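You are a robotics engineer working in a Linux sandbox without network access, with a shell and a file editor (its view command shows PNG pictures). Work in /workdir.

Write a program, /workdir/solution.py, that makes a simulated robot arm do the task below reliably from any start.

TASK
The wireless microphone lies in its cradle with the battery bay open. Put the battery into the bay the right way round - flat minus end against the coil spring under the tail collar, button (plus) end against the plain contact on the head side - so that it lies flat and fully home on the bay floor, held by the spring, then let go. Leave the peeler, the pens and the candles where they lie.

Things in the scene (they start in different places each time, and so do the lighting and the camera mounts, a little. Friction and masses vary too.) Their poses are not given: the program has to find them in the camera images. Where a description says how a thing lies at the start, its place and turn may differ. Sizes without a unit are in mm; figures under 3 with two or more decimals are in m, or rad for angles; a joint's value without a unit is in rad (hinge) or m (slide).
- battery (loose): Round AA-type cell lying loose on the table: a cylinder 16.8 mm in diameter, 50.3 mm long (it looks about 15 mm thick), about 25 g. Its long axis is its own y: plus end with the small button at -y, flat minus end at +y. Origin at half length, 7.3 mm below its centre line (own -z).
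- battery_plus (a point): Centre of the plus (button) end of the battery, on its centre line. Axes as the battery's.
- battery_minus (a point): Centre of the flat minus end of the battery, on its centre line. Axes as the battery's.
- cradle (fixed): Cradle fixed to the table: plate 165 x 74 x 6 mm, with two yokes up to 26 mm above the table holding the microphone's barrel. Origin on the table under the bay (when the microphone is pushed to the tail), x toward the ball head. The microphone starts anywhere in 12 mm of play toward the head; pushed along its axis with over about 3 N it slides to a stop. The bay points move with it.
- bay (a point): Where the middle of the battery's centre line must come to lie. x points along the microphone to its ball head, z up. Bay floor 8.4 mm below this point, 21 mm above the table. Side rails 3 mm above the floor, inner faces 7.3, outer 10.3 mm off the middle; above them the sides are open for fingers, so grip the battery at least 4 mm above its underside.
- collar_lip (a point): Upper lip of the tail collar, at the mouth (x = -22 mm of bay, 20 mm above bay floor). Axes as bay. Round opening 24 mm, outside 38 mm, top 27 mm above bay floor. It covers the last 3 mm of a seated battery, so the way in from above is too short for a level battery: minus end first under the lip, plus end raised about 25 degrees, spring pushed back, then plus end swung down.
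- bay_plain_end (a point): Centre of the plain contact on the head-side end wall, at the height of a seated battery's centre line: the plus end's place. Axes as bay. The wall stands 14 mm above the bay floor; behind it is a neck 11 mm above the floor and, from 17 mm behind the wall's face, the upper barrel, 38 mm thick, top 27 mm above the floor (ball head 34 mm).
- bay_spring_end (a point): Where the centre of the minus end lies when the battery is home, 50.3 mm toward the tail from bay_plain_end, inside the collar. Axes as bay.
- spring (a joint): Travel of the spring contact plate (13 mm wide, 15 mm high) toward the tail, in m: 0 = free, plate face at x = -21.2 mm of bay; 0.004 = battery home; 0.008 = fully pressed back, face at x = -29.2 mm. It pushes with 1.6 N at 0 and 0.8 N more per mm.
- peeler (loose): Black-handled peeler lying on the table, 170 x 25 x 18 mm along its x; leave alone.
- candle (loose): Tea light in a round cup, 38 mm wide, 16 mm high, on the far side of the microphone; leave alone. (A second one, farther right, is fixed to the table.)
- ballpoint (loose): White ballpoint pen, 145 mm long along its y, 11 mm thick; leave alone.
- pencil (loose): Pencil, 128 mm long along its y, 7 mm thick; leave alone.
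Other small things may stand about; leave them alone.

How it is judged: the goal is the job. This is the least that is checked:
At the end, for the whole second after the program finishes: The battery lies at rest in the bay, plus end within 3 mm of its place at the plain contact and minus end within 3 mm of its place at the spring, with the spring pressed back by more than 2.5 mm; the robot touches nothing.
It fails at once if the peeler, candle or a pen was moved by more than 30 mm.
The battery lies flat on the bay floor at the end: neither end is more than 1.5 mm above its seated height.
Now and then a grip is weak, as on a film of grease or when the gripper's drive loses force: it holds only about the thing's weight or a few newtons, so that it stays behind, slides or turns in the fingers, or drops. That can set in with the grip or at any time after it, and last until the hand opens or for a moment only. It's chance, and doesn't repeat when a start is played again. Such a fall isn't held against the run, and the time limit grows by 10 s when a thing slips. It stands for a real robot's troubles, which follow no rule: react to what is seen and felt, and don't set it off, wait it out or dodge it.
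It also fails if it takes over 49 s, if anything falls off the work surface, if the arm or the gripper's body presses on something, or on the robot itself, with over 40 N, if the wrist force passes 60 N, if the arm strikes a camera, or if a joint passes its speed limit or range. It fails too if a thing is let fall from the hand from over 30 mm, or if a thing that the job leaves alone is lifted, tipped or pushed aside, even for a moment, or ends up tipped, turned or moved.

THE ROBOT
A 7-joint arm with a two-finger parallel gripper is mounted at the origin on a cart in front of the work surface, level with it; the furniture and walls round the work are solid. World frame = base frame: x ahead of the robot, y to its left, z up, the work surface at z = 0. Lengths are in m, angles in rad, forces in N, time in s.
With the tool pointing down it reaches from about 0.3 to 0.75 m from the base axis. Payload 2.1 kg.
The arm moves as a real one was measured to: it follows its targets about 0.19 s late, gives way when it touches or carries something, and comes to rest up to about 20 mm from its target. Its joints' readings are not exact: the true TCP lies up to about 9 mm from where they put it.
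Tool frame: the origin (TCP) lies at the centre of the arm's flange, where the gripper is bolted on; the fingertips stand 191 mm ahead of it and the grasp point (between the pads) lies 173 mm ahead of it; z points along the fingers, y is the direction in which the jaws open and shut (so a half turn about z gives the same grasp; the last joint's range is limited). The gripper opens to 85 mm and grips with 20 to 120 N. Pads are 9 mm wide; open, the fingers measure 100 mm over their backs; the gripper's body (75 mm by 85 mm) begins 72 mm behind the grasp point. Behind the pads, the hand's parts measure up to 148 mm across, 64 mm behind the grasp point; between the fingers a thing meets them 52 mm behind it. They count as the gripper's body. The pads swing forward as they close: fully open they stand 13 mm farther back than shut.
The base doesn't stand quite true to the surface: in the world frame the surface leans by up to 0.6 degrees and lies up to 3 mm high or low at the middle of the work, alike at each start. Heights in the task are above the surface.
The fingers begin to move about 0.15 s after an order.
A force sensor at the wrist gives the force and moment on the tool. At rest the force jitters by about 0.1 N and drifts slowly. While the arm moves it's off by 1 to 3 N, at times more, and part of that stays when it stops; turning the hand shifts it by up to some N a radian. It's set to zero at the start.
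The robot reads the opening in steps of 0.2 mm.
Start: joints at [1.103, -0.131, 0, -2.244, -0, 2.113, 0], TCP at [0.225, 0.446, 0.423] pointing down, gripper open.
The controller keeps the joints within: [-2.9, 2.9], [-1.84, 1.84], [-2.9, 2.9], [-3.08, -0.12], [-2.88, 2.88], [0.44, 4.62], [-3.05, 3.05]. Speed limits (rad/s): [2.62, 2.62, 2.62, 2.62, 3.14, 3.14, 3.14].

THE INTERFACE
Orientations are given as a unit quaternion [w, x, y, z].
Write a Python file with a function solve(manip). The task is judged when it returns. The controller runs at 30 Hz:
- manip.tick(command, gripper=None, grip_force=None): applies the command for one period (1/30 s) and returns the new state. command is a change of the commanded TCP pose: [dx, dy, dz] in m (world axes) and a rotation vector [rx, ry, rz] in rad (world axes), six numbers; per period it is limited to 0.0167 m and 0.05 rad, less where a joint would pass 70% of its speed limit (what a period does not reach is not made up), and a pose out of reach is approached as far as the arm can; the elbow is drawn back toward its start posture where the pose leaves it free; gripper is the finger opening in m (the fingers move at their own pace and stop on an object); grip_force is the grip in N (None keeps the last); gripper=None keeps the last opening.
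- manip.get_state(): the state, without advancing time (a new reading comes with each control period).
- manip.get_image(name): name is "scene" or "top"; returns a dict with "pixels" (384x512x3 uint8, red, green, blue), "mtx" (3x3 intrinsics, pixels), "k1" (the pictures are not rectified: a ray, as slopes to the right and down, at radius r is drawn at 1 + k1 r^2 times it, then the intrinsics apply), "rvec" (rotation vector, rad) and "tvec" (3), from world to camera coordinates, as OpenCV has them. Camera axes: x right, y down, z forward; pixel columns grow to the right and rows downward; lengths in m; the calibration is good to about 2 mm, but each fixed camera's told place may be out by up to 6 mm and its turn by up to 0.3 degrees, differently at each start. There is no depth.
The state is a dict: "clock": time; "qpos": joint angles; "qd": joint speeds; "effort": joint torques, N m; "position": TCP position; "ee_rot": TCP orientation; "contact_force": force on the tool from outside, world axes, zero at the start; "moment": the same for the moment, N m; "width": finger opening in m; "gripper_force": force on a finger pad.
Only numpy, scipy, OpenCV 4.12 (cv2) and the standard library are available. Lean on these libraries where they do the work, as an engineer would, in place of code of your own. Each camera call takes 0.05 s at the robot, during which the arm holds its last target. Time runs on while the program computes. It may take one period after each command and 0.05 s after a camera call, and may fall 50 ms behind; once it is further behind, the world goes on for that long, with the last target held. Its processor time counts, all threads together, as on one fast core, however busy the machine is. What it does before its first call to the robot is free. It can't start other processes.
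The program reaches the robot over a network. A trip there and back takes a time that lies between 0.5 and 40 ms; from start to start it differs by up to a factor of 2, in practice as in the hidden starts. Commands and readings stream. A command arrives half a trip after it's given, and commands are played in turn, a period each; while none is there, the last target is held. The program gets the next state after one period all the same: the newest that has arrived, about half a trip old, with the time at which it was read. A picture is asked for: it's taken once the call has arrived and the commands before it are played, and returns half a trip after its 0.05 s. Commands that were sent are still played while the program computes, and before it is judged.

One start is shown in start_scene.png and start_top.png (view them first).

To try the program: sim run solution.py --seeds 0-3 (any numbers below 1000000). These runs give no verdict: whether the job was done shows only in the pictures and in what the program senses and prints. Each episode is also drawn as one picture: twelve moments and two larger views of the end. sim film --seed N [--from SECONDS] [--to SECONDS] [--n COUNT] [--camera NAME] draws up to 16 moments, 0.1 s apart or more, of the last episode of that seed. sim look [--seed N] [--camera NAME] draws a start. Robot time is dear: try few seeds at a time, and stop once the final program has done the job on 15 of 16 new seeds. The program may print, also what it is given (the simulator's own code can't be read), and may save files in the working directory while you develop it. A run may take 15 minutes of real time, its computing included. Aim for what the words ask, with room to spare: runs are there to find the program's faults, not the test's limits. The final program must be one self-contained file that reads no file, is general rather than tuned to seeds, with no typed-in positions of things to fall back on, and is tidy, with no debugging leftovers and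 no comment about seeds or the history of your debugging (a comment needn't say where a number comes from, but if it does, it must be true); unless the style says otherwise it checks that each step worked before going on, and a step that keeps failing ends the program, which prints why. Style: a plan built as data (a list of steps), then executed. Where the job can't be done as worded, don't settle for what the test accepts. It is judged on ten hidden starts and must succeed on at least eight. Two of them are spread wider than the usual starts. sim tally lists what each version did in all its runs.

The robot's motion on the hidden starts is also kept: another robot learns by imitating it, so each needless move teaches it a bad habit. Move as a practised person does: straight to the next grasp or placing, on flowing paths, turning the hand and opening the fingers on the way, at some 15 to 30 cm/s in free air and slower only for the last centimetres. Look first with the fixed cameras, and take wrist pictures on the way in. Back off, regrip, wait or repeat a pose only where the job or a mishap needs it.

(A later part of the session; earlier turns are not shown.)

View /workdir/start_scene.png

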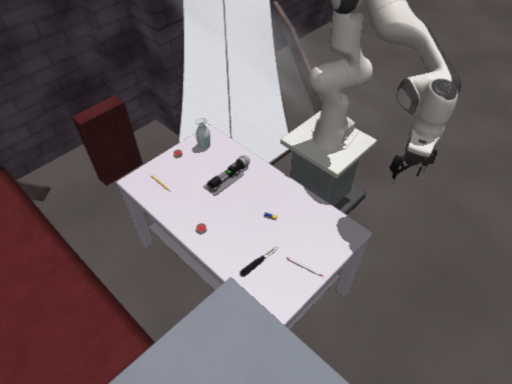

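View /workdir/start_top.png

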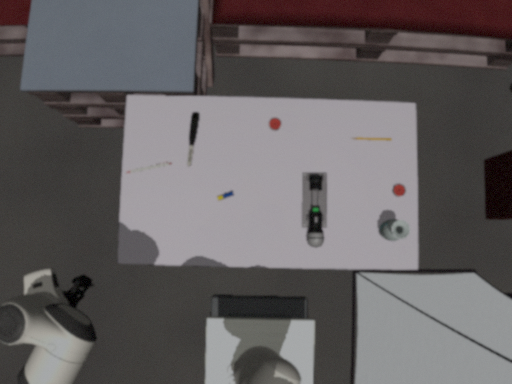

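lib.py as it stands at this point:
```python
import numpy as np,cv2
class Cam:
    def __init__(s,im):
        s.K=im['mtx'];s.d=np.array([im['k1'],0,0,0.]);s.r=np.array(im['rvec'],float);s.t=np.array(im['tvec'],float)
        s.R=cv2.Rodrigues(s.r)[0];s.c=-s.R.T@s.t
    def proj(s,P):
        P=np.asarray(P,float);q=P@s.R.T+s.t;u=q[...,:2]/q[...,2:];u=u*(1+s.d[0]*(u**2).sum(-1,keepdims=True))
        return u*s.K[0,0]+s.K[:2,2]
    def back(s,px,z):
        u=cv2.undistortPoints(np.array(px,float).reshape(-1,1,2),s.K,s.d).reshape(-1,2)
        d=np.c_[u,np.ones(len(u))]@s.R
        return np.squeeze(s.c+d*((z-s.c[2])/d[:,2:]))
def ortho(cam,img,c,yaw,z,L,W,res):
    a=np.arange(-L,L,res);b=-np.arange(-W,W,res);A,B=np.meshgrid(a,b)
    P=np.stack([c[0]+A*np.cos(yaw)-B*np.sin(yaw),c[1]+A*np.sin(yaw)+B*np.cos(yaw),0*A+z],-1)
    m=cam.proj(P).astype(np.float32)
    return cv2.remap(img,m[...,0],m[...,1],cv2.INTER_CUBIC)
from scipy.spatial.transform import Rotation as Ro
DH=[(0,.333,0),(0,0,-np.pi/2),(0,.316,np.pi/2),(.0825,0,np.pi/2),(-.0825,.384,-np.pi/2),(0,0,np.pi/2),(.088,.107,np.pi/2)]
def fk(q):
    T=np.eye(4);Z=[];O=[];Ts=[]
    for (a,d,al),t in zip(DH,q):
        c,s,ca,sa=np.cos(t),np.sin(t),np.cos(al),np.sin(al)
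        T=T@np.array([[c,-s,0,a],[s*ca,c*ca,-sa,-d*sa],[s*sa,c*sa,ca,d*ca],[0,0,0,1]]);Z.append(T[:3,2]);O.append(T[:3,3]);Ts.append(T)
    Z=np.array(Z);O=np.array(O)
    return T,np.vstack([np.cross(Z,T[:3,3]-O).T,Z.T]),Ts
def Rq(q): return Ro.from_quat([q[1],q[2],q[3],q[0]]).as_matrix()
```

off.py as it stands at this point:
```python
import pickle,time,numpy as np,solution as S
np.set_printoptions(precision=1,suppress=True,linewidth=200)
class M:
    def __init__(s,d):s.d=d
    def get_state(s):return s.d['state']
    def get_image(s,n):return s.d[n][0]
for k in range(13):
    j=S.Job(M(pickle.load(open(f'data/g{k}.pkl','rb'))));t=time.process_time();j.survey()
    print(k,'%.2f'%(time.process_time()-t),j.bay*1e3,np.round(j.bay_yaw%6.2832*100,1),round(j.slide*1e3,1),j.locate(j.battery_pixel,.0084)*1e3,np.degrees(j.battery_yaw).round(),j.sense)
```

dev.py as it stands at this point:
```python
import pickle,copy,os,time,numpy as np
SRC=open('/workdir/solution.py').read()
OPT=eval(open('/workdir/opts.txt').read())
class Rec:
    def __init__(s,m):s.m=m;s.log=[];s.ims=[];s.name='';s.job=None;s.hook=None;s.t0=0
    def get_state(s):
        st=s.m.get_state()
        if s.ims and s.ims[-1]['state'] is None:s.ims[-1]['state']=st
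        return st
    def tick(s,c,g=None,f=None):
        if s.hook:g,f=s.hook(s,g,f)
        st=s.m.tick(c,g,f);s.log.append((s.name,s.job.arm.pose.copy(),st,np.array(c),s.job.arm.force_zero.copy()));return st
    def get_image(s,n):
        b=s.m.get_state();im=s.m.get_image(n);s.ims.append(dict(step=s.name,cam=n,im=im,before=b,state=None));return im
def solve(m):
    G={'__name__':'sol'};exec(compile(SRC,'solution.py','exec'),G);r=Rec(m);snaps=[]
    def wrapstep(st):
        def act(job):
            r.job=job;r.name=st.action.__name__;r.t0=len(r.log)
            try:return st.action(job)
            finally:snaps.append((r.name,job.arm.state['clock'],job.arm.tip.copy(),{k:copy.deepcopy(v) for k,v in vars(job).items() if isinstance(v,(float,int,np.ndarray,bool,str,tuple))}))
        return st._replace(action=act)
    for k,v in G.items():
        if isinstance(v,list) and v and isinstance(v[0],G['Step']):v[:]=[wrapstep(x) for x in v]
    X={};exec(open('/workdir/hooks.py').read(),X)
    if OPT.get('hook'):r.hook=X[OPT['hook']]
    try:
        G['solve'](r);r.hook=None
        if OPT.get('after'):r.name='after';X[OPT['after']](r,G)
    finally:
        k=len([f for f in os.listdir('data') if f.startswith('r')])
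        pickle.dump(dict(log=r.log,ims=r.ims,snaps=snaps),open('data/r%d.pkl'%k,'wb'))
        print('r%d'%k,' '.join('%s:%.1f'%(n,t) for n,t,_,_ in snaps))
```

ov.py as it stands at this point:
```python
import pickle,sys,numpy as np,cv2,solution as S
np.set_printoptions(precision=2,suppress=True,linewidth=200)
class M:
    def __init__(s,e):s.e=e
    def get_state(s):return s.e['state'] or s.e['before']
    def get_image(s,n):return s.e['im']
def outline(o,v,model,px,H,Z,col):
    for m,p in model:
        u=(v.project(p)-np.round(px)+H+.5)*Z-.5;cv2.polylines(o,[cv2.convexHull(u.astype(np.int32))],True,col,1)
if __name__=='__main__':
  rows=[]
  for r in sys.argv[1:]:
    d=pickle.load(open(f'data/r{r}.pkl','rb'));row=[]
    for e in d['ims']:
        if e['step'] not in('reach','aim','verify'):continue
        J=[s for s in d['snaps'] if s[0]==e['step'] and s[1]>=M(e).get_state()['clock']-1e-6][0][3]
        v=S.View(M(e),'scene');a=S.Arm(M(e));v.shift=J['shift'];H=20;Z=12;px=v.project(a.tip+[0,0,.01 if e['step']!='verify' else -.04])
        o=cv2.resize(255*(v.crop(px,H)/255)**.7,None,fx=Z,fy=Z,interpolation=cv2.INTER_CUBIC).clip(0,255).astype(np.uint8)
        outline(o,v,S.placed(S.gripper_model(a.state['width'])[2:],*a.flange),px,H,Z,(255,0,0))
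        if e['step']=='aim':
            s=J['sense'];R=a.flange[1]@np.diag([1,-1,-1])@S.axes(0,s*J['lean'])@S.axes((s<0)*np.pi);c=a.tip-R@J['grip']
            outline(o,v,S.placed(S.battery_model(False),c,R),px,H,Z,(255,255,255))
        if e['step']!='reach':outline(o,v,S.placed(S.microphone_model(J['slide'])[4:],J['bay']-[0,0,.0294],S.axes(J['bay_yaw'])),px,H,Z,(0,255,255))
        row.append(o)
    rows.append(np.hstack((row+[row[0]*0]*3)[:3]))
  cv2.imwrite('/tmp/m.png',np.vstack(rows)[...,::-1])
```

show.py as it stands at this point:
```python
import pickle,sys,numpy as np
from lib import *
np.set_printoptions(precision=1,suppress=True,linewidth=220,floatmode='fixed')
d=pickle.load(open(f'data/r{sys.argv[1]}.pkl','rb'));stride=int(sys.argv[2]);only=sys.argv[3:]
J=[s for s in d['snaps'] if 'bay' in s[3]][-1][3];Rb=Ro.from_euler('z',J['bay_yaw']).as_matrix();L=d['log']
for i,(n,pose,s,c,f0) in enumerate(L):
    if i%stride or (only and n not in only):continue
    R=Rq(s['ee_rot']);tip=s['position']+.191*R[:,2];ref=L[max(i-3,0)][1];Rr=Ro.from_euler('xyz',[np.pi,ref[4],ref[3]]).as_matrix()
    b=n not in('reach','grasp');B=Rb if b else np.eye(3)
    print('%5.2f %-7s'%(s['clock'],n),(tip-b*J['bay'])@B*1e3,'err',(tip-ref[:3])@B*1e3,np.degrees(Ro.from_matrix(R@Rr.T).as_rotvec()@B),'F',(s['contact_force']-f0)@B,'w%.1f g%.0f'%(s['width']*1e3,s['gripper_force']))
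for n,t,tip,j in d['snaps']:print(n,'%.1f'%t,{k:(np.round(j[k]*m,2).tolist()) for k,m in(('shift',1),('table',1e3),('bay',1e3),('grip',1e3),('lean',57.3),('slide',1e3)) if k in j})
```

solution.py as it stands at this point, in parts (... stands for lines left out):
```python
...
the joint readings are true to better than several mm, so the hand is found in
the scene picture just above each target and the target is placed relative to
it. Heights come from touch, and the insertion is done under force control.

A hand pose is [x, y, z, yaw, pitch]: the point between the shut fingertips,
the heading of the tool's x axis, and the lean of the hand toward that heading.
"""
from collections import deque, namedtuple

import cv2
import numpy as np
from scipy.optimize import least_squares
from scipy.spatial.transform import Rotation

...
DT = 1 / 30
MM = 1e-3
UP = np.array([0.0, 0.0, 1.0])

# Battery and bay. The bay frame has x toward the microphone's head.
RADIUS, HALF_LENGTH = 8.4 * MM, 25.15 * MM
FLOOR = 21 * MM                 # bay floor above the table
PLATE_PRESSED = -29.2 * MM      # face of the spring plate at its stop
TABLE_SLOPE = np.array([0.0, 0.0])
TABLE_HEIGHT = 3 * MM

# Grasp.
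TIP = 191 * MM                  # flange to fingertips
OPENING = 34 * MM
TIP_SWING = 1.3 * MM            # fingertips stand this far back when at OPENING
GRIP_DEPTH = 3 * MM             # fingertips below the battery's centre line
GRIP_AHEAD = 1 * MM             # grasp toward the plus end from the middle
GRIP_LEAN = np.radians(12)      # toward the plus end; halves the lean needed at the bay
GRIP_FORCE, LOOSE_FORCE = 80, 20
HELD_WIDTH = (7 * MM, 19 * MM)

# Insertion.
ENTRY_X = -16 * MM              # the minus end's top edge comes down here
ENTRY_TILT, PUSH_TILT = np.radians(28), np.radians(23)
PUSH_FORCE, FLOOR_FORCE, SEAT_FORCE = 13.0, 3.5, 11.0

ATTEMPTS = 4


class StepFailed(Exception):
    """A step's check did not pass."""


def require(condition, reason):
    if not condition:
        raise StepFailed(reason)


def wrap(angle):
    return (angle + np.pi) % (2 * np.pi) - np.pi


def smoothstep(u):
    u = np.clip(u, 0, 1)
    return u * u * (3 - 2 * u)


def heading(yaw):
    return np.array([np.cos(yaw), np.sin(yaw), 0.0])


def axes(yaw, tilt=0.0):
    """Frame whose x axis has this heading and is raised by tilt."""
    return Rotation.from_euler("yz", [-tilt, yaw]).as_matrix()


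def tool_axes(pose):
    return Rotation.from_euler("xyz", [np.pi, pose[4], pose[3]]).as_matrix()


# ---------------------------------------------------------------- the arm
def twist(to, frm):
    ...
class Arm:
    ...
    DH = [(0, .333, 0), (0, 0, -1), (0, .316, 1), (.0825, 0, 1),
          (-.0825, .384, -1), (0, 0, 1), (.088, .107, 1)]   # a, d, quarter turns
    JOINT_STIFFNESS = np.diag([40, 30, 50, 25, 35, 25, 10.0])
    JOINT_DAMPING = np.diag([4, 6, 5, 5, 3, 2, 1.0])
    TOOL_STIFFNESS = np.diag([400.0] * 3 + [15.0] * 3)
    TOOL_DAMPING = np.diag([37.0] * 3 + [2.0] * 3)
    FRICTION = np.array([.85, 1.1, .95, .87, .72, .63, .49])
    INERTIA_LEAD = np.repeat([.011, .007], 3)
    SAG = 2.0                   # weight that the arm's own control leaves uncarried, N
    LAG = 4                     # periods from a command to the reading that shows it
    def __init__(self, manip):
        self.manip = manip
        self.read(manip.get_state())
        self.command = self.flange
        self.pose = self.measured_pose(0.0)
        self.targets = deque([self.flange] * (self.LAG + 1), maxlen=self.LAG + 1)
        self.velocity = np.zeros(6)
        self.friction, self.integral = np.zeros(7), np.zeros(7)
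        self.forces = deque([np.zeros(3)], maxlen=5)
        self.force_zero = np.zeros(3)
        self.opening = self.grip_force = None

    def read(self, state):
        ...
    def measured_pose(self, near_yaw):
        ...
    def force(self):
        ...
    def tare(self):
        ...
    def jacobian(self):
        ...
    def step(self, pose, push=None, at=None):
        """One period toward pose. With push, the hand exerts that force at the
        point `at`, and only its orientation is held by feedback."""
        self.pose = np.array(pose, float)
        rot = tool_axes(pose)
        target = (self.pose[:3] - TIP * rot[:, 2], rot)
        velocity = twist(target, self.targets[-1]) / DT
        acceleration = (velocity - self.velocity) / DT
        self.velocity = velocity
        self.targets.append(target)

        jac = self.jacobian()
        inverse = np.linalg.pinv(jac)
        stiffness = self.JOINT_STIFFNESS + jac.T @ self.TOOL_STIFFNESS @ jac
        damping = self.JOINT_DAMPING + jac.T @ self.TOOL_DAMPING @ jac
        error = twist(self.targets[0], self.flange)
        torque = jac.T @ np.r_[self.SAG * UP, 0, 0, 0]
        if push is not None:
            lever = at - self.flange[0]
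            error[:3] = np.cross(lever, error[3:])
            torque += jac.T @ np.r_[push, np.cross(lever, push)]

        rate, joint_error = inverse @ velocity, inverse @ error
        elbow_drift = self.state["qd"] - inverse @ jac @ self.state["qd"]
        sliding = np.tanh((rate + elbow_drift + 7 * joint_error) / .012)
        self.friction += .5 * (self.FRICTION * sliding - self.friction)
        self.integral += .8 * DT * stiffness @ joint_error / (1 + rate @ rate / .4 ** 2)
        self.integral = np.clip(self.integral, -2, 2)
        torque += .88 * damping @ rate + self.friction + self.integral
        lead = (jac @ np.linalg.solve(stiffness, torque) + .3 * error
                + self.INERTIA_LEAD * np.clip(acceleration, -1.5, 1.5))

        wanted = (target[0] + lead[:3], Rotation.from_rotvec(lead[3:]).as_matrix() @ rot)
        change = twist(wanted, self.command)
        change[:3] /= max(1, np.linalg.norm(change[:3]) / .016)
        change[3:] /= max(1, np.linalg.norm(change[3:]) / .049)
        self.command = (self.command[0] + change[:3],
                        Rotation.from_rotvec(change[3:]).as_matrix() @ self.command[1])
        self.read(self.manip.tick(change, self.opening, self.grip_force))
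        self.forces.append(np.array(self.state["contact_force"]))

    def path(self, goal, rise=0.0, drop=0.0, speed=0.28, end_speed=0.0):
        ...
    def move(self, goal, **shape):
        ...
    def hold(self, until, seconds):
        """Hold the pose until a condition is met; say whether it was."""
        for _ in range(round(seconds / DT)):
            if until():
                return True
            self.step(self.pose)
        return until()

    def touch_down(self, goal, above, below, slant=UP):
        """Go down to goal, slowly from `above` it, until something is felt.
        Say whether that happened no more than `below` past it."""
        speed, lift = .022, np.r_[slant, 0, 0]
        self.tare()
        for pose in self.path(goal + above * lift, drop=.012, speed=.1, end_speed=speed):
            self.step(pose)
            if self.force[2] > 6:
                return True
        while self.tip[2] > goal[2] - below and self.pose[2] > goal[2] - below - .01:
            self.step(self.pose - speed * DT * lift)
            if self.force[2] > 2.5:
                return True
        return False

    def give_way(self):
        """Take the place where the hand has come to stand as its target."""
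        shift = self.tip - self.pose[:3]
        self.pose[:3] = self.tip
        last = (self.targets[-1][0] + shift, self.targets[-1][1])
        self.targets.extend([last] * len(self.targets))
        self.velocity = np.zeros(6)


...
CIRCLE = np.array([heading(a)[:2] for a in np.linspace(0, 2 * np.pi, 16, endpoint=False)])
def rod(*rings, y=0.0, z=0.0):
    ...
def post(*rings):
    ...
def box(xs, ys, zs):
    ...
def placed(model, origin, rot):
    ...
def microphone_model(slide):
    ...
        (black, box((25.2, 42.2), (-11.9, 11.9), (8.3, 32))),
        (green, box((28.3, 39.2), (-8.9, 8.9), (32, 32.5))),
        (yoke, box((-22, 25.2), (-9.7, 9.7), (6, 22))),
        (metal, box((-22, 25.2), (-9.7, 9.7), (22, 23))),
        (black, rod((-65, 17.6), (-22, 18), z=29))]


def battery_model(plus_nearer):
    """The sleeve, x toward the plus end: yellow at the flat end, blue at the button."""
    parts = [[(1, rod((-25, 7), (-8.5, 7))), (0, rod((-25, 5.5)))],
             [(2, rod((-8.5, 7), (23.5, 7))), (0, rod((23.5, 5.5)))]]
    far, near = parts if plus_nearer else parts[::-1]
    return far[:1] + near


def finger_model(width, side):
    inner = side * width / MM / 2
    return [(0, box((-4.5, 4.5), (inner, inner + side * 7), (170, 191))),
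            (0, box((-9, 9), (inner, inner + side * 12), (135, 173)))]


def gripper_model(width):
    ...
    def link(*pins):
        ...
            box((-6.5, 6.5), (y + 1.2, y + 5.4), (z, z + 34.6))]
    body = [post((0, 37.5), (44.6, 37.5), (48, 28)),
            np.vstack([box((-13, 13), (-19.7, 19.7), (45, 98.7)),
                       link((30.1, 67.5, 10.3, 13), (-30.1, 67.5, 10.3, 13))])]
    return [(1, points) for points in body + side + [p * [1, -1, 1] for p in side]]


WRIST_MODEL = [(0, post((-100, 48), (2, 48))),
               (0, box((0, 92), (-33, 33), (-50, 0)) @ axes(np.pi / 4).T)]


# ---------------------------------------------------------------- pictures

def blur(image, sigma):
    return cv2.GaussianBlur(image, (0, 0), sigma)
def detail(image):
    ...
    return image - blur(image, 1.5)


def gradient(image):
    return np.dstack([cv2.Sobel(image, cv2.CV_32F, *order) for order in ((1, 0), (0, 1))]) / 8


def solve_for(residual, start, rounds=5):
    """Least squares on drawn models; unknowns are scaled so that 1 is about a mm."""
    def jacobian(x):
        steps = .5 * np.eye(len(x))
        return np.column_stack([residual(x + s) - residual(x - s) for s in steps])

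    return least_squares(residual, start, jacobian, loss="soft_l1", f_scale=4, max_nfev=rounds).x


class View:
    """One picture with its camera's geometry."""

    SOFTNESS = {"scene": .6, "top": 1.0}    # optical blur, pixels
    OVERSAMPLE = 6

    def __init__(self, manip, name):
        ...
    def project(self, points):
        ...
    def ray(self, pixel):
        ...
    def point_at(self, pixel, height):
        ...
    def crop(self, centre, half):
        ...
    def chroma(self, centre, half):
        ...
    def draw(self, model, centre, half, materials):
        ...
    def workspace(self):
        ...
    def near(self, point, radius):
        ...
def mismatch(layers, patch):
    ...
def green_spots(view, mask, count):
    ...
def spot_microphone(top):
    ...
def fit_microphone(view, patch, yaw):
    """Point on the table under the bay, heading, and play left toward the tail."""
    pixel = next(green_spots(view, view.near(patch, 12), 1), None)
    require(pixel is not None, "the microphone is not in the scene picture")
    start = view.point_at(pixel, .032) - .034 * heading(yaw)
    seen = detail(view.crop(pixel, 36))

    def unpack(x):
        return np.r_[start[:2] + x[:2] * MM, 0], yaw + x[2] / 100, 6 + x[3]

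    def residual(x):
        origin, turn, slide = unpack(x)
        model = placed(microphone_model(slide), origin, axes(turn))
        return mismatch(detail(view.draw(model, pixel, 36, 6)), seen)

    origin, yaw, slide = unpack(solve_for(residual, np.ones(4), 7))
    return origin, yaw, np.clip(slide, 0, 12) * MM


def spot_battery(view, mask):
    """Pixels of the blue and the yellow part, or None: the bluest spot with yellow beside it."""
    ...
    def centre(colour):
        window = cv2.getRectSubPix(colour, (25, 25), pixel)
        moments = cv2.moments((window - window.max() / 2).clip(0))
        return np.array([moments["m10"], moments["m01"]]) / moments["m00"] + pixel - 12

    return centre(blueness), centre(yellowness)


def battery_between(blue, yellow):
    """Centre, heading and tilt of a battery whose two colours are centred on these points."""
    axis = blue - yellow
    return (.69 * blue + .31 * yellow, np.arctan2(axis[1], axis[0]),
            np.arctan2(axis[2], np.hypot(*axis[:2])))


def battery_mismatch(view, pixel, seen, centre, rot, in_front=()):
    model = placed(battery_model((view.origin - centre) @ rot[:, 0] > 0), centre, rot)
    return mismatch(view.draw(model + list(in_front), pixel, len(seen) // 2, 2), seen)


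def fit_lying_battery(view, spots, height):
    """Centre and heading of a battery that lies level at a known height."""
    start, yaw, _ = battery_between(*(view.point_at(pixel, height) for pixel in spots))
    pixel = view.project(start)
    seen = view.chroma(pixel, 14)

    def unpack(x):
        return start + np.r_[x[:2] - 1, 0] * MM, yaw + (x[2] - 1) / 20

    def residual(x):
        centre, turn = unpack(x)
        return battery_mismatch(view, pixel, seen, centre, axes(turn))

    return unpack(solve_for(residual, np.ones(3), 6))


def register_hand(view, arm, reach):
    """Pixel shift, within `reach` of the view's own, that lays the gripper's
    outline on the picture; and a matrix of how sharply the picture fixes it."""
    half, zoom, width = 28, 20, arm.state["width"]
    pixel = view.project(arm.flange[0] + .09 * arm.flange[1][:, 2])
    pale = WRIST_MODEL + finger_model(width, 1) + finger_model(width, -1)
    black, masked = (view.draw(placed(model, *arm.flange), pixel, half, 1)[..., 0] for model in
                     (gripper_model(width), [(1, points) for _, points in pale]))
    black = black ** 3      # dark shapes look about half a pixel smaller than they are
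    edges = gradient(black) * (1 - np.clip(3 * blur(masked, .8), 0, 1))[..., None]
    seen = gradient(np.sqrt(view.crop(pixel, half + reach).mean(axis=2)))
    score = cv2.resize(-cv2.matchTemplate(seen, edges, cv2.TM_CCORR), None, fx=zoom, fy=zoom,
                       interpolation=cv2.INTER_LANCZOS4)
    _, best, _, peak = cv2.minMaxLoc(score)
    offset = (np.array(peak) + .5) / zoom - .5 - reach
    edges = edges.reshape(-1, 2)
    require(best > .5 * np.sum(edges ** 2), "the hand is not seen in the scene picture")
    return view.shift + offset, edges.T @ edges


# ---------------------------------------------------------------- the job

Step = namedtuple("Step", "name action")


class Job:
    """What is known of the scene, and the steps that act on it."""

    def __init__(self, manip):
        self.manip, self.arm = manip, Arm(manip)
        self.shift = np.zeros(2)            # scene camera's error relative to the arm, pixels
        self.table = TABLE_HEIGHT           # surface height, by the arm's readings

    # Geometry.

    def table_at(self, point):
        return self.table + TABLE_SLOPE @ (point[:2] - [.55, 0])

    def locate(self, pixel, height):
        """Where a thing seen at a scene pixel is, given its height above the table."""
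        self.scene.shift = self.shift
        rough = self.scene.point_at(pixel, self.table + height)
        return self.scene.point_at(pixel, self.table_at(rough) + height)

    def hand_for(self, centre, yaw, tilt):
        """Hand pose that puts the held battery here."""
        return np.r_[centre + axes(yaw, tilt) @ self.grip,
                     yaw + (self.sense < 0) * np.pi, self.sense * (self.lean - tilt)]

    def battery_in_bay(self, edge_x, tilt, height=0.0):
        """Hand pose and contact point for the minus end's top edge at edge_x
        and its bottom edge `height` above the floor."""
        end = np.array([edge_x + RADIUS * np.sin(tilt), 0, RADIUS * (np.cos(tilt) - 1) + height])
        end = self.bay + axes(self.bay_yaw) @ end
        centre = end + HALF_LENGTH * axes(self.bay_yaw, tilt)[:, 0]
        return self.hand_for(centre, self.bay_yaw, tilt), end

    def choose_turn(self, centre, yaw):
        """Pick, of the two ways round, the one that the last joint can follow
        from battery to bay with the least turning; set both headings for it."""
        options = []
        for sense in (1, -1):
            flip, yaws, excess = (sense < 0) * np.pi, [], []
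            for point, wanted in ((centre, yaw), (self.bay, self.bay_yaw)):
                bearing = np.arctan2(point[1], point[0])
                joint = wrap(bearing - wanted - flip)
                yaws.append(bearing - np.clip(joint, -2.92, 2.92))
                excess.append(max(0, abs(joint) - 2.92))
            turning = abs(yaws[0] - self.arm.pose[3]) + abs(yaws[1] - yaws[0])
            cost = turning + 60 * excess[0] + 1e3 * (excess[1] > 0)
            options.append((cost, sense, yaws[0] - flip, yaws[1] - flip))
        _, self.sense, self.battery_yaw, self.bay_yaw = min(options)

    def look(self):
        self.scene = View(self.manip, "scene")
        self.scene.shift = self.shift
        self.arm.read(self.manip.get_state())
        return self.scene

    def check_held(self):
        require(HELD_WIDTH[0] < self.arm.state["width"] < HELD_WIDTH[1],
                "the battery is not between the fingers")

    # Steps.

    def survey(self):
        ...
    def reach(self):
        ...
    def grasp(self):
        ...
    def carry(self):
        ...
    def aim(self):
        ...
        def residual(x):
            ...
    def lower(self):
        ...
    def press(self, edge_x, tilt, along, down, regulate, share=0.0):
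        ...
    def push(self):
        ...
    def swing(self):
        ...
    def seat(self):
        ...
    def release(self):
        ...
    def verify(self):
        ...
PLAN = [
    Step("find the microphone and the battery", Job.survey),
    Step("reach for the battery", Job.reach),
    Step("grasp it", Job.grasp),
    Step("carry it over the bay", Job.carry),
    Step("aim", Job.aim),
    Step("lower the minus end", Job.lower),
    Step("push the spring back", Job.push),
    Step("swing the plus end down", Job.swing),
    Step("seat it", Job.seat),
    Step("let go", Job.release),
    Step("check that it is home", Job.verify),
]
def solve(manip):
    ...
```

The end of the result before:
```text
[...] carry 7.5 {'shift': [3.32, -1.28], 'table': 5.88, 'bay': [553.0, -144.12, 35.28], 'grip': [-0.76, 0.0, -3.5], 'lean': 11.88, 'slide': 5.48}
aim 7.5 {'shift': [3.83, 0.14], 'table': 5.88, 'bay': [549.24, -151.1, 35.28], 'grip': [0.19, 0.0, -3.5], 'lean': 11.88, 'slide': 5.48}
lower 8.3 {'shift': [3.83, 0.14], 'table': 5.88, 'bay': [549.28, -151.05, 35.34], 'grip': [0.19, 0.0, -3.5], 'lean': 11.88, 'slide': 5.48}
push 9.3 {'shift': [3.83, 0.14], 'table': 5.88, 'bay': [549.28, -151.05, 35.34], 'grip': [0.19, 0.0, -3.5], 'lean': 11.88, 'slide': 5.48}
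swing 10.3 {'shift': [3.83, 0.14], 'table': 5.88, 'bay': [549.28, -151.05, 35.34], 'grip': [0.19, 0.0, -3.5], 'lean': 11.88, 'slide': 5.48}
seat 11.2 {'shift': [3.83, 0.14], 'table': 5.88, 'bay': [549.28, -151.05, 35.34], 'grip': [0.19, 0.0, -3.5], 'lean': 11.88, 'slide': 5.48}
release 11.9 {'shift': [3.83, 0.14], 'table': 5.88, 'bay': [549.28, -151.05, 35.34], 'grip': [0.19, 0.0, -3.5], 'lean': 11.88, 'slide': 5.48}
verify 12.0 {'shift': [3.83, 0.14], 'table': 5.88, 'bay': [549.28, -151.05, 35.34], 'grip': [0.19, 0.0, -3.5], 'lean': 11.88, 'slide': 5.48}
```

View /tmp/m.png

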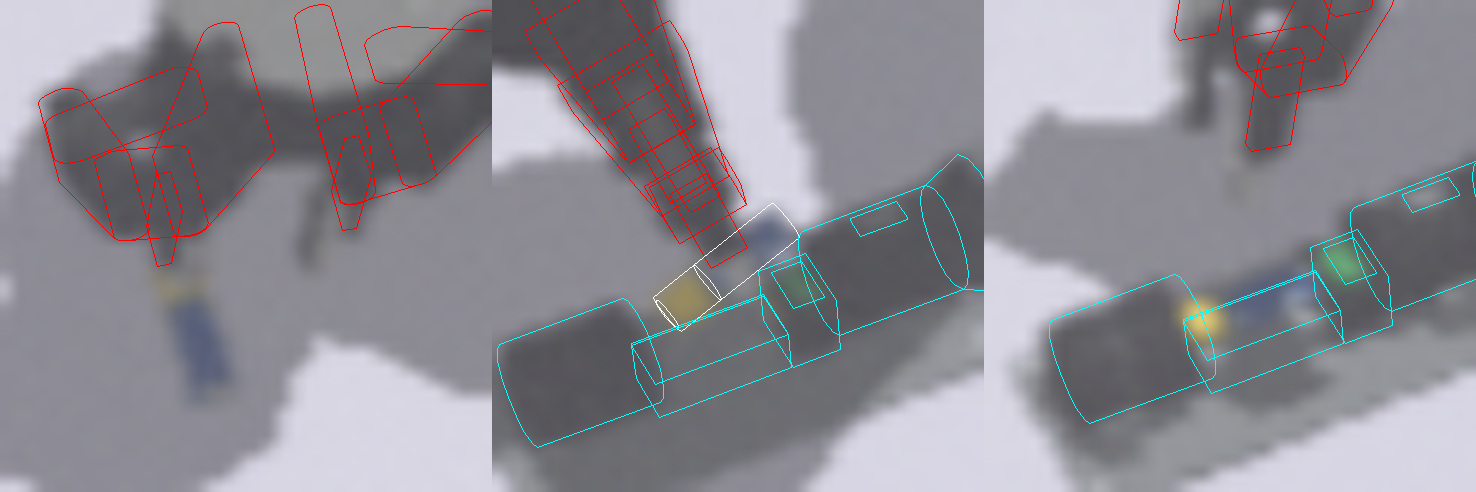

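```bash
cd /workdir; python3 - <<'E'
s=open('solution.py').read()
def rep(a,b,n=1):
    global s
    assert s.count(a)>=1,a
    s=s.replace(a,b)
def between(a,b,new):
    global s
    i=s.index(a);j=s.index(b,i) if b else len(s)
    s=s[:i]+new+s[j:]
rep("GRIP_FORCE, LOOSE_FORCE = 80, 20","GRIP_FORCE = 80\nLOOSE_WIDTH = 15 * MM           # the soft pads hold lightly at this opening")
rep("GRIP_DEPTH = 3 * MM  ","GRIP_DEPTH = 2.5 * MM")
rep("PLATE_PRESSED =","WALL = 14 * MM                  # height of the end wall on the head side\nPLATE_PRESSED =")
rep("SAG = 2.0","SAG = 2.4");rep("/ .4 ** 2","/ .15 ** 2")
between("class StepFailed","def wrap",'''class StepFailed(Exception):
    """A step's check did not pass, and nothing can be done about it."""


class Misplaced(StepFailed):
    """The battery is still held, but did not enter the bay properly."""


class Slipped(StepFailed):
    """The grip gave way with the battery resting in the bay."""


class NotHome(StepFailed):
    """The battery lies in the bay, but is not known to be down."""


class Lost(StepFailed):
    """The battery is neither in the hand nor in the bay."""


def require(condition, reason, failure=StepFailed):
    if not condition:
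        raise failure(reason)


''')
rep("        self.pose = np.array(pose, float)\n","        self.stride, self.pose = pose - self.pose, np.array(pose, float)\n")
rep("        self.velocity = np.zeros(6)\n        self.friction","        self.stride, self.velocity = np.zeros(5), np.zeros(6)\n        self.friction")
rep("self.opening = self.grip_force = None","self.opening = None")
rep("self.opening, self.grip_force))","self.opening, GRIP_FORCE))")
between("    def touch_down","    def give_way",'''    def brake(self):
        stride = self.stride
        for share in np.linspace(1, 0, 8)[1:]:
            self.step(self.pose + share * stride)

    def touch_down(self, goal, above, below, slant=UP):
        """Go down to goal, slowly and along `slant` from `above` it, until the
        hand is stopped. Say whether it was, no more than `below` past the goal."""
        speed, lift = .022, np.r_[slant, 0, 0]
        self.tare()
        for pose in self.path(goal + above * lift, drop=.012, speed=.1, end_speed=speed):
            self.step(pose)
            if self.force[2] > 7:
                return True
        heights = deque([self.tip[2]], maxlen=3)
        while self.tip[2] > goal[2] - below and self.pose[2] > goal[2] - below - .015:
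            self.step(self.pose - speed * DT * lift)
            heights.append(self.tip[2])
            if self.force[2] > 2.5 and heights[0] - heights[-1] < .8 * speed * DT:
                return True
        return False

''')
rep("        self.velocity = np.zeros(6)\n\n\n# ----","        self.stride, self.velocity = np.zeros(5), np.zeros(6)\n\n\n# ----")
between("def battery_model","def finger_model",'''def battery_model(view, centre, rot):
    """The sleeve, x toward the plus end: yellow at the flat end, blue at the button."""
    parts = [(1, rod((-25, 7), (-8.5, 7))), (2, rod((-8.5, 7), (23.5, 7)))]
    plus_is_nearer = (view.origin - centre) @ rot[:, 0] > 0
    return placed(parts if plus_is_nearer else parts[::-1], centre, rot)


def as_mask(model):
    """The same solids, only hiding what lies behind them."""
    return [(0, points) for _, points in model]


''')
rep("WRIST_MODEL = [(0, post((-100, 48), (2, 48))),\n               (0, box","WRIST_MODEL = [(1, post((-100, 48), (2, 48))),\n               (1, box")
rep("[(0, box((-4.5","[(1, box((-4.5");rep("            (0, box((-9, 9)","            (1, box((-9, 9)")
rep('''    black, masked = (view.draw(placed(model, *arm.flange), pixel, half, 1)[..., 0] for model in
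                     (gripper_model(width), [(1, points) for _, points in pale]))''','''    black, masked = (view.draw(placed(model, *arm.flange), pixel, half, 1)[..., 0]
                     for model in (gripper_model(width), pale))''')
between("def battery_between","def register_hand",'''def fit_lying_battery(view, spots, height):
    """Centre and heading of a battery that lies level at a known height."""
    blue, yellow = (view.point_at(pixel, height) for pixel in spots)
    start, yaw = .69 * blue + .31 * yellow, np.arctan2(*(blue - yellow)[1::-1])
    pixel = view.project(start)
    seen = view.chroma(pixel, 14)

    def unpack(x):
        return start + np.r_[x[:2], 0] * MM, yaw + x[2] / 20

    def residual(x):
        centre, turn = unpack(x)
        return mismatch(view.draw(battery_model(view, centre, axes(turn)), pixel, 14, 2), seen)

    return unpack(solve_for(residual, 3))


def resting_edge(tilt):
    """Bay x of the minus end's top edge, for a battery that stands on the floor
    with that end and leans against or on the end wall with the other."""
    run = min(2 * HALF_LENGTH * np.cos(tilt), WALL / np.tan(max(tilt, 1e-3)))
    return HALF_LENGTH - run - 2 * RADIUS * np.sin(tilt)


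def battery_place(bay, yaw, edge_x, tilt, height=0.0):
    """Centres of the battery and of its minus end, with that end's top edge at
    bay x = edge_x and its bottom edge `height` above the floor."""
    end = bay + axes(yaw) @ [edge_x + RADIUS * np.sin(tilt), 0, RADIUS * (np.cos(tilt) - 1) + height]
    return end + HALF_LENGTH * axes(yaw, tilt)[:, 0], end


def fit_battery_in_bay(view, bay, yaw, play):
    """How far the microphone has slid, the tilt of a battery resting in the bay,
    and the share of the colour seen around the bay that such a battery accounts for."""
    pixel = view.project(bay)
    seen = view.chroma(pixel, 13)
    *_, neck, patch, _, _, collar = microphone_model(0)

    def cost(slid, tilt):
        here = bay - slid * heading(yaw)
        behind, in_front = (placed(model, here - (FLOOR + RADIUS) * UP, axes(yaw))
                            for model in ([(3, patch[1])], as_mask([collar])))
        centre, _ = battery_place(here, yaw, resting_edge(tilt or 0), tilt or 0)
        battery = [] if tilt is None else battery_model(view, centre, axes(yaw, tilt))
        return np.sum(mismatch(view.draw(behind + battery + in_front, pixel, 13, 3), seen) ** 2)

    slides, tilts = np.linspace(0, play + MM, 7), np.radians(np.arange(0, 37, 2))
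    _, slid, _ = min((cost(s, t), s, t) for s in slides for t in tilts[::5])
    least, tilt = min((cost(slid, t), t) for t in tilts)
    least, slid = min((cost(s, tilt), s) for s in slides)
    return min(slid, play), tilt, 1 - least / cost(slid, None)


''')
rep("*_, neck, patch,","*_, patch,")
between("def solve_for","class View",'''def solve_for(residual, unknowns, rounds=7):
    """Least squares from zero on drawn models; unknowns are scaled so that 1 is about a mm."""
    def jacobian(x):
        return np.column_stack([residual(x + s) - residual(x - s) for s in .5 * np.eye(unknowns)])

    return least_squares(residual, np.zeros(unknowns), jacobian, x_scale=3, loss="soft_l1",
                         f_scale=4, max_nfev=rounds).x


''')
rep("solve_for(residual, np.ones(4), 7)","solve_for(residual, 4)")
between("    def battery_in_bay","    def choose_turn",'''    def in_bay(self, edge_x, tilt, height=0.0):
        """Hand pose, and where the minus end is, for a place of the battery in the bay."""
        centre, end = battery_place(self.bay, self.bay_yaw, edge_x, tilt, height)
        return self.hand_for(centre, self.bay_yaw, tilt), end

''')
between("    def check_held",None,'''    def holding(self):
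        return HELD_WIDTH[0] < self.arm.state["width"] < HELD_WIDTH[1]

    def close_fingers(self, failure):
        arm = self.arm
        arm.opening = 0.0
        firm = arm.hold(lambda: arm.state["gripper_force"] > .6 * GRIP_FORCE, .9)
        require(self.holding(), "the fingers closed on nothing", failure)
        require(firm, "the grip is weak", failure)

    def open_fingers(self):
        arm = self.arm
        arm.opening = OPENING
        require(arm.hold(lambda: arm.state["width"] > .022, 1), "the fingers did not open")

    def press(self, edge_x, tilt, along, down, regulate=(1, 1, 1), share=0.0):
        """One period of force control in the bay; returns how far the hand is off
        its planned place, in bay axes. `regulate` picks the axes with force
        feedback; `share` moves the load from the minus end to the grip."""
        arm, rot = self.arm, axes(self.bay_yaw)
        pose, end = self.in_bay(edge_x, tilt)
        wanted = np.array([-along, 0, -down])
        error = (wanted + arm.force @ rot) * regulate
        self.trim = np.clip(self.trim + 2.5 * DT * error, -8, 8)
        arm.step(pose, rot @ (wanted + self.trim + .2 * error), end + share * (pose[:3] - end))
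        require(self.holding(), "the battery left the fingers", Slipped)
        return (arm.tip - pose[:3]) @ rot

    def start_pressing(self, edge_x, tilt):
        """Note where the battery stands in the bay as force control takes over."""
        self.arm.give_way()
        off = self.arm.tip - self.in_bay(edge_x, tilt)[0][:3]
        self.entry = edge_x + off @ heading(self.bay_yaw), tilt
        self.trim = np.zeros(3)

    def note_battery(self, view, spots, height):
        centre, yaw = fit_lying_battery(view, spots, self.table + height)
        self.battery_pixel, self.battery_height = view.project(centre), height
        self.choose_turn(centre, yaw)

    # The steps of the plan.

    def survey(self):
        top, scene = View(self.manip, "top"), self.look()
        origin, self.bay_yaw, self.play = fit_microphone(scene, *spot_microphone(top))
        self.bay_pixel = scene.project(origin + (FLOOR + RADIUS) * UP)
        self.bay = self.locate(self.bay_pixel, FLOOR + RADIUS)
        spots = spot_battery(top, top.workspace())
        require(spots, "the battery is not in the top picture")
        spots = spot_battery(scene, scene.near(top.point_at(spots[0], RADIUS), 12))
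        require(spots, "the battery is not in the scene picture")
        self.note_battery(scene, spots, RADIUS)

    def reach(self):
        arm = self.arm
        self.grip, self.lean = GRIP, GRIP_LEAN
        above = self.locate(self.battery_pixel, self.battery_height) + .03 * UP
        arm.opening = OPENING
        goal = self.hand_for(above, self.battery_yaw, 0)
        arm.move(goal, drop=min(.07, np.linalg.norm(goal[:2] - arm.pose[:2])))
        self.shift, _ = register_hand(self.look(), arm, 8)

    def grasp(self):
        """Feel the table beside the battery, rise so that the fingertips will
        clear the bay's rails, and close."""
        arm = self.arm
        centre = self.locate(self.battery_pixel, self.battery_height)
        goal = self.hand_for(centre, self.battery_yaw, 0)
        goal[2] = centre[2] - RADIUS + PAD_WIDTH / 2 * np.sin(self.lean) - TIP_SWING
        require(arm.touch_down(goal, .008, .014), "the table was not felt", Lost)
        require(arm.tip[2] < goal[2] + .011, "the fingers came down on something", Lost)
        self.table += arm.tip[2] - goal[2]
        arm.give_way()
        centre = self.locate(self.battery_pixel, self.battery_height)
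        goal = self.hand_for(centre, self.battery_yaw, 0)
        arm.move(np.r_[arm.tip[:2], goal[2:]])
        arm.hold(lambda: arm.tip[2] > goal[2] - 2.5 * MM, .5)
        self.close_fingers(Lost)
        self.grip = (arm.tip - centre) @ axes(self.battery_yaw) * [1, 0, 1]
        self.lean = self.sense * arm.measured_pose(0)[4]

    def carry(self):
        self.bay = self.locate(self.bay_pixel, FLOOR + RADIUS)
        goal, _ = self.in_bay(ENTRY_X, ENTRY_TILT, HOVER)
        for pose in self.arm.path(goal, rise=.08, drop=.045):
            self.arm.step(pose)
            require(self.holding(), "the battery dropped", Lost)

    def aim(self):
        """Place the bay relative to the battery as it now sits in the hand."""
        arm, view = self.arm, self.look()
        hand_shift, sharpness = register_hand(view, arm, 3)
        hand_weight = 2.5 * np.linalg.cholesky(sharpness).T
        pose = arm.measured_pose(self.bay_yaw)
        rot = axes(pose[3] + (self.sense < 0) * np.pi, self.lean - self.sense * pose[4])
        centre = arm.tip - rot @ self.grip
        view.shift = hand_shift
        pixel = view.project(centre)
        seen = view.chroma(pixel, 14)
        seen *= 20 / np.abs(blur(seen, 1)).max()
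        width, near_side = arm.state["width"], np.sign((view.origin - centre) @ arm.flange[1][:, 1])
        in_front = placed(as_mask(gripper_model(width) + finger_model(width, near_side)), *arm.flange)

        def residual(x):
            offset, slid = x[:2] / 4, x[2]
            view.shift = hand_shift + offset
            model = battery_model(view, centre + slid * MM * rot[:, 0], rot) + in_front
            return np.r_[mismatch(view.draw(model, pixel, 14, 2), seen), hand_weight @ offset, slid]

        x = solve_for(residual, 3)
        self.shift = hand_shift + x[:2] / 4
        self.grip = self.grip - [x[2] * MM, 0, 0]
        self.bay = self.locate(self.bay_pixel, FLOOR + RADIUS)

    def lower(self):
        """The bay lies on a known line of sight, at a height that is less sure;
        slanting down as that line does keeps the battery between the rails."""
        arm, side = self.arm, axes(self.bay_yaw)[:, 1]
        goal, _ = self.in_bay(ENTRY_X, ENTRY_TILT)
        sight = self.scene.ray(self.bay_pixel)
        felt = arm.touch_down(goal, .005, .006, UP + side * (sight @ side) / sight[2])
        require(felt and self.holding(), "the bay floor was not felt", Slipped)
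        require(arm.tip[2] < goal[2] + .006, "the battery came down beside the bay", Misplaced)
        self.bay = self.scene.point_at(self.bay_pixel, self.bay[2] + arm.tip[2] - goal[2])
        self.start_pressing(ENTRY_X, ENTRY_TILT)

    def push(self):
        """Slide the minus end under the lip until microphone and spring are at their stops."""
        edge, tilt = self.entry
        self.stop, self.tilt = PLATE_PRESSED - self.play, min(tilt, PUSH_TILT)
        for u in np.linspace(0, 1, 27):
            s = smoothstep(u)
            along = 3 * smoothstep(3 * u) + (PUSH_FORCE - 3) * smoothstep(2 * u - 1)
            self.press(edge + s * (self.stop - edge), tilt + s * (self.tilt - tilt),
                       along, FLOOR_FORCE, regulate=(0, 1, 1))
        firm = 0
        for _ in range(45):
            off = self.press(self.stop, self.tilt, PUSH_FORCE, FLOOR_FORCE)
            require(off[0] > -.009, "the battery slid in the fingers", Slipped)
            firm = firm + 1 if self.arm.force @ heading(self.bay_yaw) > PUSH_FORCE - 2 else 0
            if firm > 2:
                require(off[0] < .005, "the battery caught short of the spring's stop", Misplaced)
                self.off_at_stop = off[0]
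                return
        raise Slipped("the spring's stop was not felt")

    def swing(self):
        for u in np.linspace(0, 1, 10 + round(50 * self.tilt)):
            off = self.press(self.stop, self.tilt * (1 - smoothstep(u)), PUSH_FORCE, FLOOR_FORCE)
            require(off[0] > self.off_at_stop - .005, "the battery slid in the fingers", Slipped)

    def seat(self):
        """Press down with a light grip, so that the battery levels itself, and
        let the spring carry it to the plain contact."""
        self.arm.opening = LOOSE_WIDTH
        for u in np.linspace(0, 1, 16):
            s = smoothstep(1.5 * u)
            off = self.press(self.stop + SPRING_RETURN * s, 0, PUSH_FORCE * (1 - s),
                             FLOOR_FORCE + s * (SEAT_FORCE - FLOOR_FORCE), share=s)
        require(off[2] < .004, "the battery did not go down to the floor", Slipped)
        for u in np.linspace(0, 1, 6):
            self.trim *= .7
            self.press(self.stop + SPRING_RETURN, 0, 0, SEAT_FORCE * (1 - u), (0, 0, 0), share=1)
        self.pressed_home = True

    def release(self):
        arm = self.arm
        arm.give_way()
        self.open_fingers()
        arm.move(arm.pose + [0, 0, .07, 0, 0], speed=.2)

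    def verify(self):
        slid, self.tilt, share = fit_battery_in_bay(self.look(), self.bay, self.bay_yaw, self.play)
        self.share = share
        self.bay, self.play = self.bay - slid * heading(self.bay_yaw), self.play - slid
        self.bay_pixel = self.scene.project(self.bay)
        pressed_home, self.pressed_home = self.pressed_home, False
        require(share > .3, "the battery is not seen in the bay", Lost)
        require(self.tilt < np.radians(9), "the plus end is still up", NotHome)
        require(pressed_home, "the battery has not been pressed home", NotHome)

    # The steps of the remedies.

    def back_out(self):
        arm = self.arm
        arm.give_way()
        entry, _ = self.in_bay(ENTRY_X, ENTRY_TILT)
        back = max(0, (entry[:3] - arm.tip) @ heading(self.bay_yaw))
        arm.move(arm.pose + np.r_[back * heading(self.bay_yaw), 0, 0], speed=.06)
        arm.move(self.in_bay(ENTRY_X, ENTRY_TILT, HOVER)[0], rise=.01, speed=.1)
        require(self.holding(), "the battery dropped", Lost)

    def regrasp(self):
        arm, edge = self.arm, resting_edge(self.tilt)
        self.grip, self.lean = GRIP, GRIP_LEAN
        goal, _ = self.in_bay(edge, self.tilt)
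        arm.tare()
        for pose in arm.path(goal, drop=.03, speed=.1):
            arm.step(pose)
            require(arm.force[2] < 9, "the fingers came down on something", Slipped)
        arm.hold(lambda: np.linalg.norm(arm.tip - goal[:3]) < 1.2 * MM, .7)
        arm.tare()
        self.close_fingers(Slipped)
        self.start_pressing(edge, self.tilt)

    def clear_view(self):
        arm = self.arm
        arm.brake()
        self.open_fingers()
        if arm.pose[2] < .08:
            arm.move(np.r_[arm.pose[:2], .09, arm.pose[3:]])

    def find_again(self):
        """Find where the battery has come to rest."""
        last = None
        for _ in range(12):
            scene = self.look()
            spots = spot_battery(scene, scene.workspace())
            require(spots, "the battery is nowhere to be seen")
            if last is not None and np.linalg.norm(spots[0] - last) < .3:
                return self.note_battery(scene, spots, RADIUS)
            last = spots[0]
            self.arm.hold(lambda: False, .2)
        raise Lost("the battery keeps rolling")


FETCH = [Step("reach for the battery", Job.reach),
         Step("grasp it", Job.grasp),
         Step("carry it over the bay", Job.carry)]
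ENTER = [Step("aim at the bay", Job.aim),
         Step("lower the minus end to the floor", Job.lower)]
SEAT = [Step("push the spring back", Job.push),
        Step("swing the plus end down", Job.swing),
        Step("press the battery home", Job.seat)]
FINISH = [Step("let go", Job.release),
          Step("see that the battery is home", Job.verify)]

PLAN = [Step("find the microphone and the battery", Job.survey)] + FETCH + ENTER + SEAT + FINISH

# What takes the place of the rest of the plan after each kind of failure.
REMEDIES = {
    Misplaced: [Step("back out of the bay", Job.back_out)] + ENTER + SEAT + FINISH,
    Slipped: FINISH,
    NotHome: [Step("take hold of the battery in the bay", Job.regrasp)] + SEAT + FINISH,
    Lost: [Step("clear the view", Job.clear_view),
           Step("find the battery again", Job.find_again)] + FETCH + ENTER + SEAT + FINISH,
}


def solve(manip):
    job, steps, failures = Job(manip), deque(PLAN), Counter()
    while steps:
        step = steps.popleft()
        try:
            step.action(job)
        except StepFailed as failure:
            print(f"could not {step.name}: {failure}")
            failures[step.name] += 1
            if type(failure) not in REMEDIES or failures[step.name] >= ATTEMPTS:
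                print("giving up")
                return
            steps = deque(REMEDIES[type(failure)])
    print("the battery is home")
''')
rep("from collections import deque","from collections import Counter, deque")
between("GRIP_DEPTH =","GRIP_LEAN",'''PAD_WIDTH = 9 * MM
GRIP = np.array([1, 0, -2.5]) * MM      # fingertips from the battery's centre, in its axes
''')
rep("ENTRY_TILT, PUSH_TILT =","HOVER = 26 * MM                 # height above the floor from which the bay is aimed at\nENTRY_TILT, PUSH_TILT =")
rep("TABLE_SLOPE =","SPRING_RETURN = 4 * MM          # from there to where the battery is home\nTABLE_SLOPE =")
rep("by the arm's readings\n","by the arm's readings\n        self.pressed_home = False\n")
open('solution.py','w').write(s)
E
sed -i "s/J\['slide'\]/J['play']/; s/S.placed(S.battery_model(False),c,R)/S.battery_model(v,c,R)/" ov.py; sed -i "s/('slide',1e3)/('play',1e3),('tilt',57.3),('share',1)/" show.py
python3 - <<'E'
s=open('/workdir/dev.py').read()
s=s.replace("    for k,v in G.items():\n        if isinstance(v,list) and v and isinstance(v[0],G['Step']):v[:]=[wrapstep(x) for x in v]","    G['PLAN']=[wrapstep(x) for x in G['PLAN']];G['REMEDIES']={k:[wrapstep(x) for x in v] for k,v in G['REMEDIES'].items()}")
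s=s.replace("k=len([f for f in os.listdir('data') if f.startswith('r')])","k=len([f for f in os.listdir('data') if f.startswith('r')])\n        while True:\n            try:open('data/r%d.pkl'%k,'x').close();break\n            except FileExistsError:k+=1")
open('/workdir/dev.py','w').write(s)
E
cat > summ.py <<'E'
import pickle,sys,numpy as np
from lib import *
np.set_printoptions(precision=1,suppress=True,linewidth=220,floatmode='fixed',sign=' ')
for r in sys.argv[1:]:
    d=pickle.load(open(f'data/r{r}.pkl','rb'));S={}
    for n,t,tip,j in d['snaps']:S.setdefault(n,(t,tip,j))
    try:
        g=S['grasp'][2];o=f"r{r} sense{g['sense']:2d} pick{S['grasp'][1][:2]*1e3} tab {g['table']*1e3:.1f} grip{g['grip'][::2]*1e3} sh{g['shift']}"
        a=S['aim'][2];o+=f" dsh{a['shift']-g['shift']} da {(a['grip']-g['grip'])[0]*1e3:.1f}"
        l=S['lower'][2];B=Ro.from_euler('z',l['bay_yaw']).as_matrix();o+=f" bay{l['bay'][:2]*1e3} yaw {np.degrees(l['bay_yaw'])%360:.0f} dz {(l['bay']-a['bay'])[2]*1e3:.1f}"
        for n in('push','swing','seat'):
            e=[x for x in d['log'] if x[0]==n and x[2]['clock']<=S[n][0]+1e-6][-1];o+=f" {n}{(S[n][1]-e[1][:3])@B*1e3}"
        v=S['verify'][2];o+=f" tilt {np.degrees(v['tilt']):.0f} share {v['share']:.2f} play {l['play']*1e3:.1f}>{v['play']*1e3:.1f}"
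    except Exception as e:o+=' '+repr(e)
    print(o)
E
OMP_NUM_THREADS=1 python3 off.py | head -5; sim run dev.py --seeds 1-4; python3 summ.py 1 2 3 4 5
```

```text
seed 1: ran (21.74 s, 0.19 s of it while the program computed)
  peaks (forces smoothed over 0.04 s; joint_speed as a share of its limit): {'wrist_N': 17.17, 'joint_speed': 0.54}
  printed:
    could not see that the battery is home: the plus end is still up
    could not press the battery home: the battery did not go down to the floor
    could not see that the battery is home: the battery has not been pressed home
    the battery is home
    r5 survey:0.1 reach:2.6 grasp:4.4 carry:6.3 aim:6.3 lower:7.1 push:8.1 swing:9.1 seat:9.8 release:10.8 verify:10.8 regrasp:12.5 push:13.6 swing:14.2 seat:14.8 release:15.7 verify:15.7 regrasp:17.4 push:18.4 swing:18.7 seat:19.4 release:20.4 verify:20.4
seed 2: ran (12.26 s, 0.17 s of it while the program computed)
  peaks (forces smoothed over 0.04 s; joint_speed as a share of its limit): {'wrist_N': 14.3, 'joint_speed': 0.54}
  printed:
    the battery is home
    r4 survey:0.1 reach:2.2 grasp:4.0 carry:6.4 aim:6.5 lower:7.2 push:8.2 swing:9.2 seat:10.0 release:10.9 verify:11.0
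seed 3: ran (11.68 s, 0.2 s of it while the program computed)
  peaks (forces smoothed over 0.04 s; joint_speed as a share of its limit): {'wrist_N': 15.43, 'joint_speed': 0.34}
  printed:
    the battery is home
    r2 survey:0.1 reach:2.7 grasp:4.4 carry:5.8 aim:5.9 lower:6.7 push:7.7 swing:8.7 seat:9.4 release:10.3 verify:10.4
seed 4: ran (13.57 s, 0.17 s of it while the program computed)
  peaks (forces smoothed over 0.04 s; joint_speed as a share of its limit): {'wrist_N': 15.53, 'joint_speed': 0.62}
  printed:
    the battery is home
    r3 survey:0.1 reach:3.5 grasp:5.3 carry:7.6 aim:7.7 lower:8.5 push:9.5 swing:10.5 seat:11.3 release:12.2 verify:12.3
seed 1 drawn, picture: /workdir/pics/film_20_1.png
seed 2 drawn, picture: /workdir/pics/film_20_2.png
seed 3 drawn, picture: /workdir/pics/film_20_3.png
seed 4 drawn, picture: /workdir/pics/film_20_4.png
4 run
r1 sense-1 pick[ 549.5  161.5] tab 5.9 grip[-0.8 -3.5] sh[ 3.3 -1.3] dsh[ 0.5  1.4] da 0.9 bay[ 549.3 -151.0] yaw 161 dz 0.1 push[-2.6 -1.1  0.5] swing[-1.5 -3.1  1.5] seat[ 1.0 -3.2  0.7] KeyError('tilt')
r2 sense-1 pick[ 557.9  174.2] tab 5.4 grip[ 0.1 -1.9] sh[-0.2 -0.0] dsh[ 0.7  1.4] da -1.9 bay[537.5 -13.2] yaw 183 dz -0.2 push[-2.3 -2.3  0.3] swing[-1.6 -4.9  1.0] seat[ 0.8 -5.0 -0.2] tilt 0 share 0.87 play 1.2>0.5
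r3 sense-1 pick[ 537.9  337.3] tab 5.6 grip[-0.3 -2.5] sh[ 0.9 -1.8] dsh[-0.3  0.4] da -0.5 bay[ 515.5   32.8] yaw 172 dz -1.1 push[-4.0 -1.2  0.6] swing[-1.4 -3.4  3.1] seat[-0.1 -2.4  1.7] tilt 0 share 0.82 play 7.4>0.0
r4 sense-1 pick[ 467.3  271.1] tab 4.4 grip[-0.0 -2.2] sh[ 1.8  1.6] dsh[ 0.7  2.2] da -3.8 bay[591.1 -71.1] yaw 162 dz 1.9 push[-3.6 -2.3  0.9] swing[-2.1 -5.5  1.1] seat[ 0.6 -5.3 -0.4] tilt 0 share 0.88 play 7.1>1.7
r5 sense-1 pick[ 511.2  142.6] tab 4.7 grip[ 0.8 -2.4] sh[-0.4  1.4] dsh[ 1.4  0.7] da -2.4 bay[ 600.8    9.3] yaw 223 dz 1.0 push[-2.6  0.6  0.5] swing[-1.6 -0.6  0.7] seat[ 3.5 -0.5 -0.2] tilt 12 share 0.68 play 2.0>2.0
Traceback (most recent call last):
  File "/workdir/off.py", line 9, in <module>
    print(k,'%.2f'%(time.process_time()-t),j.bay*1e3,np.round(j.bay_yaw%6.2832*100,1),round(j.slide*1e3,1),j.locate(j.battery_pixel,.0084)*1e3,np.degrees(j.battery_yaw).round(),j.sense)
                                                                                            ^^^^^^^
AttributeError: 'Job' object has no attribute 'slide'
```

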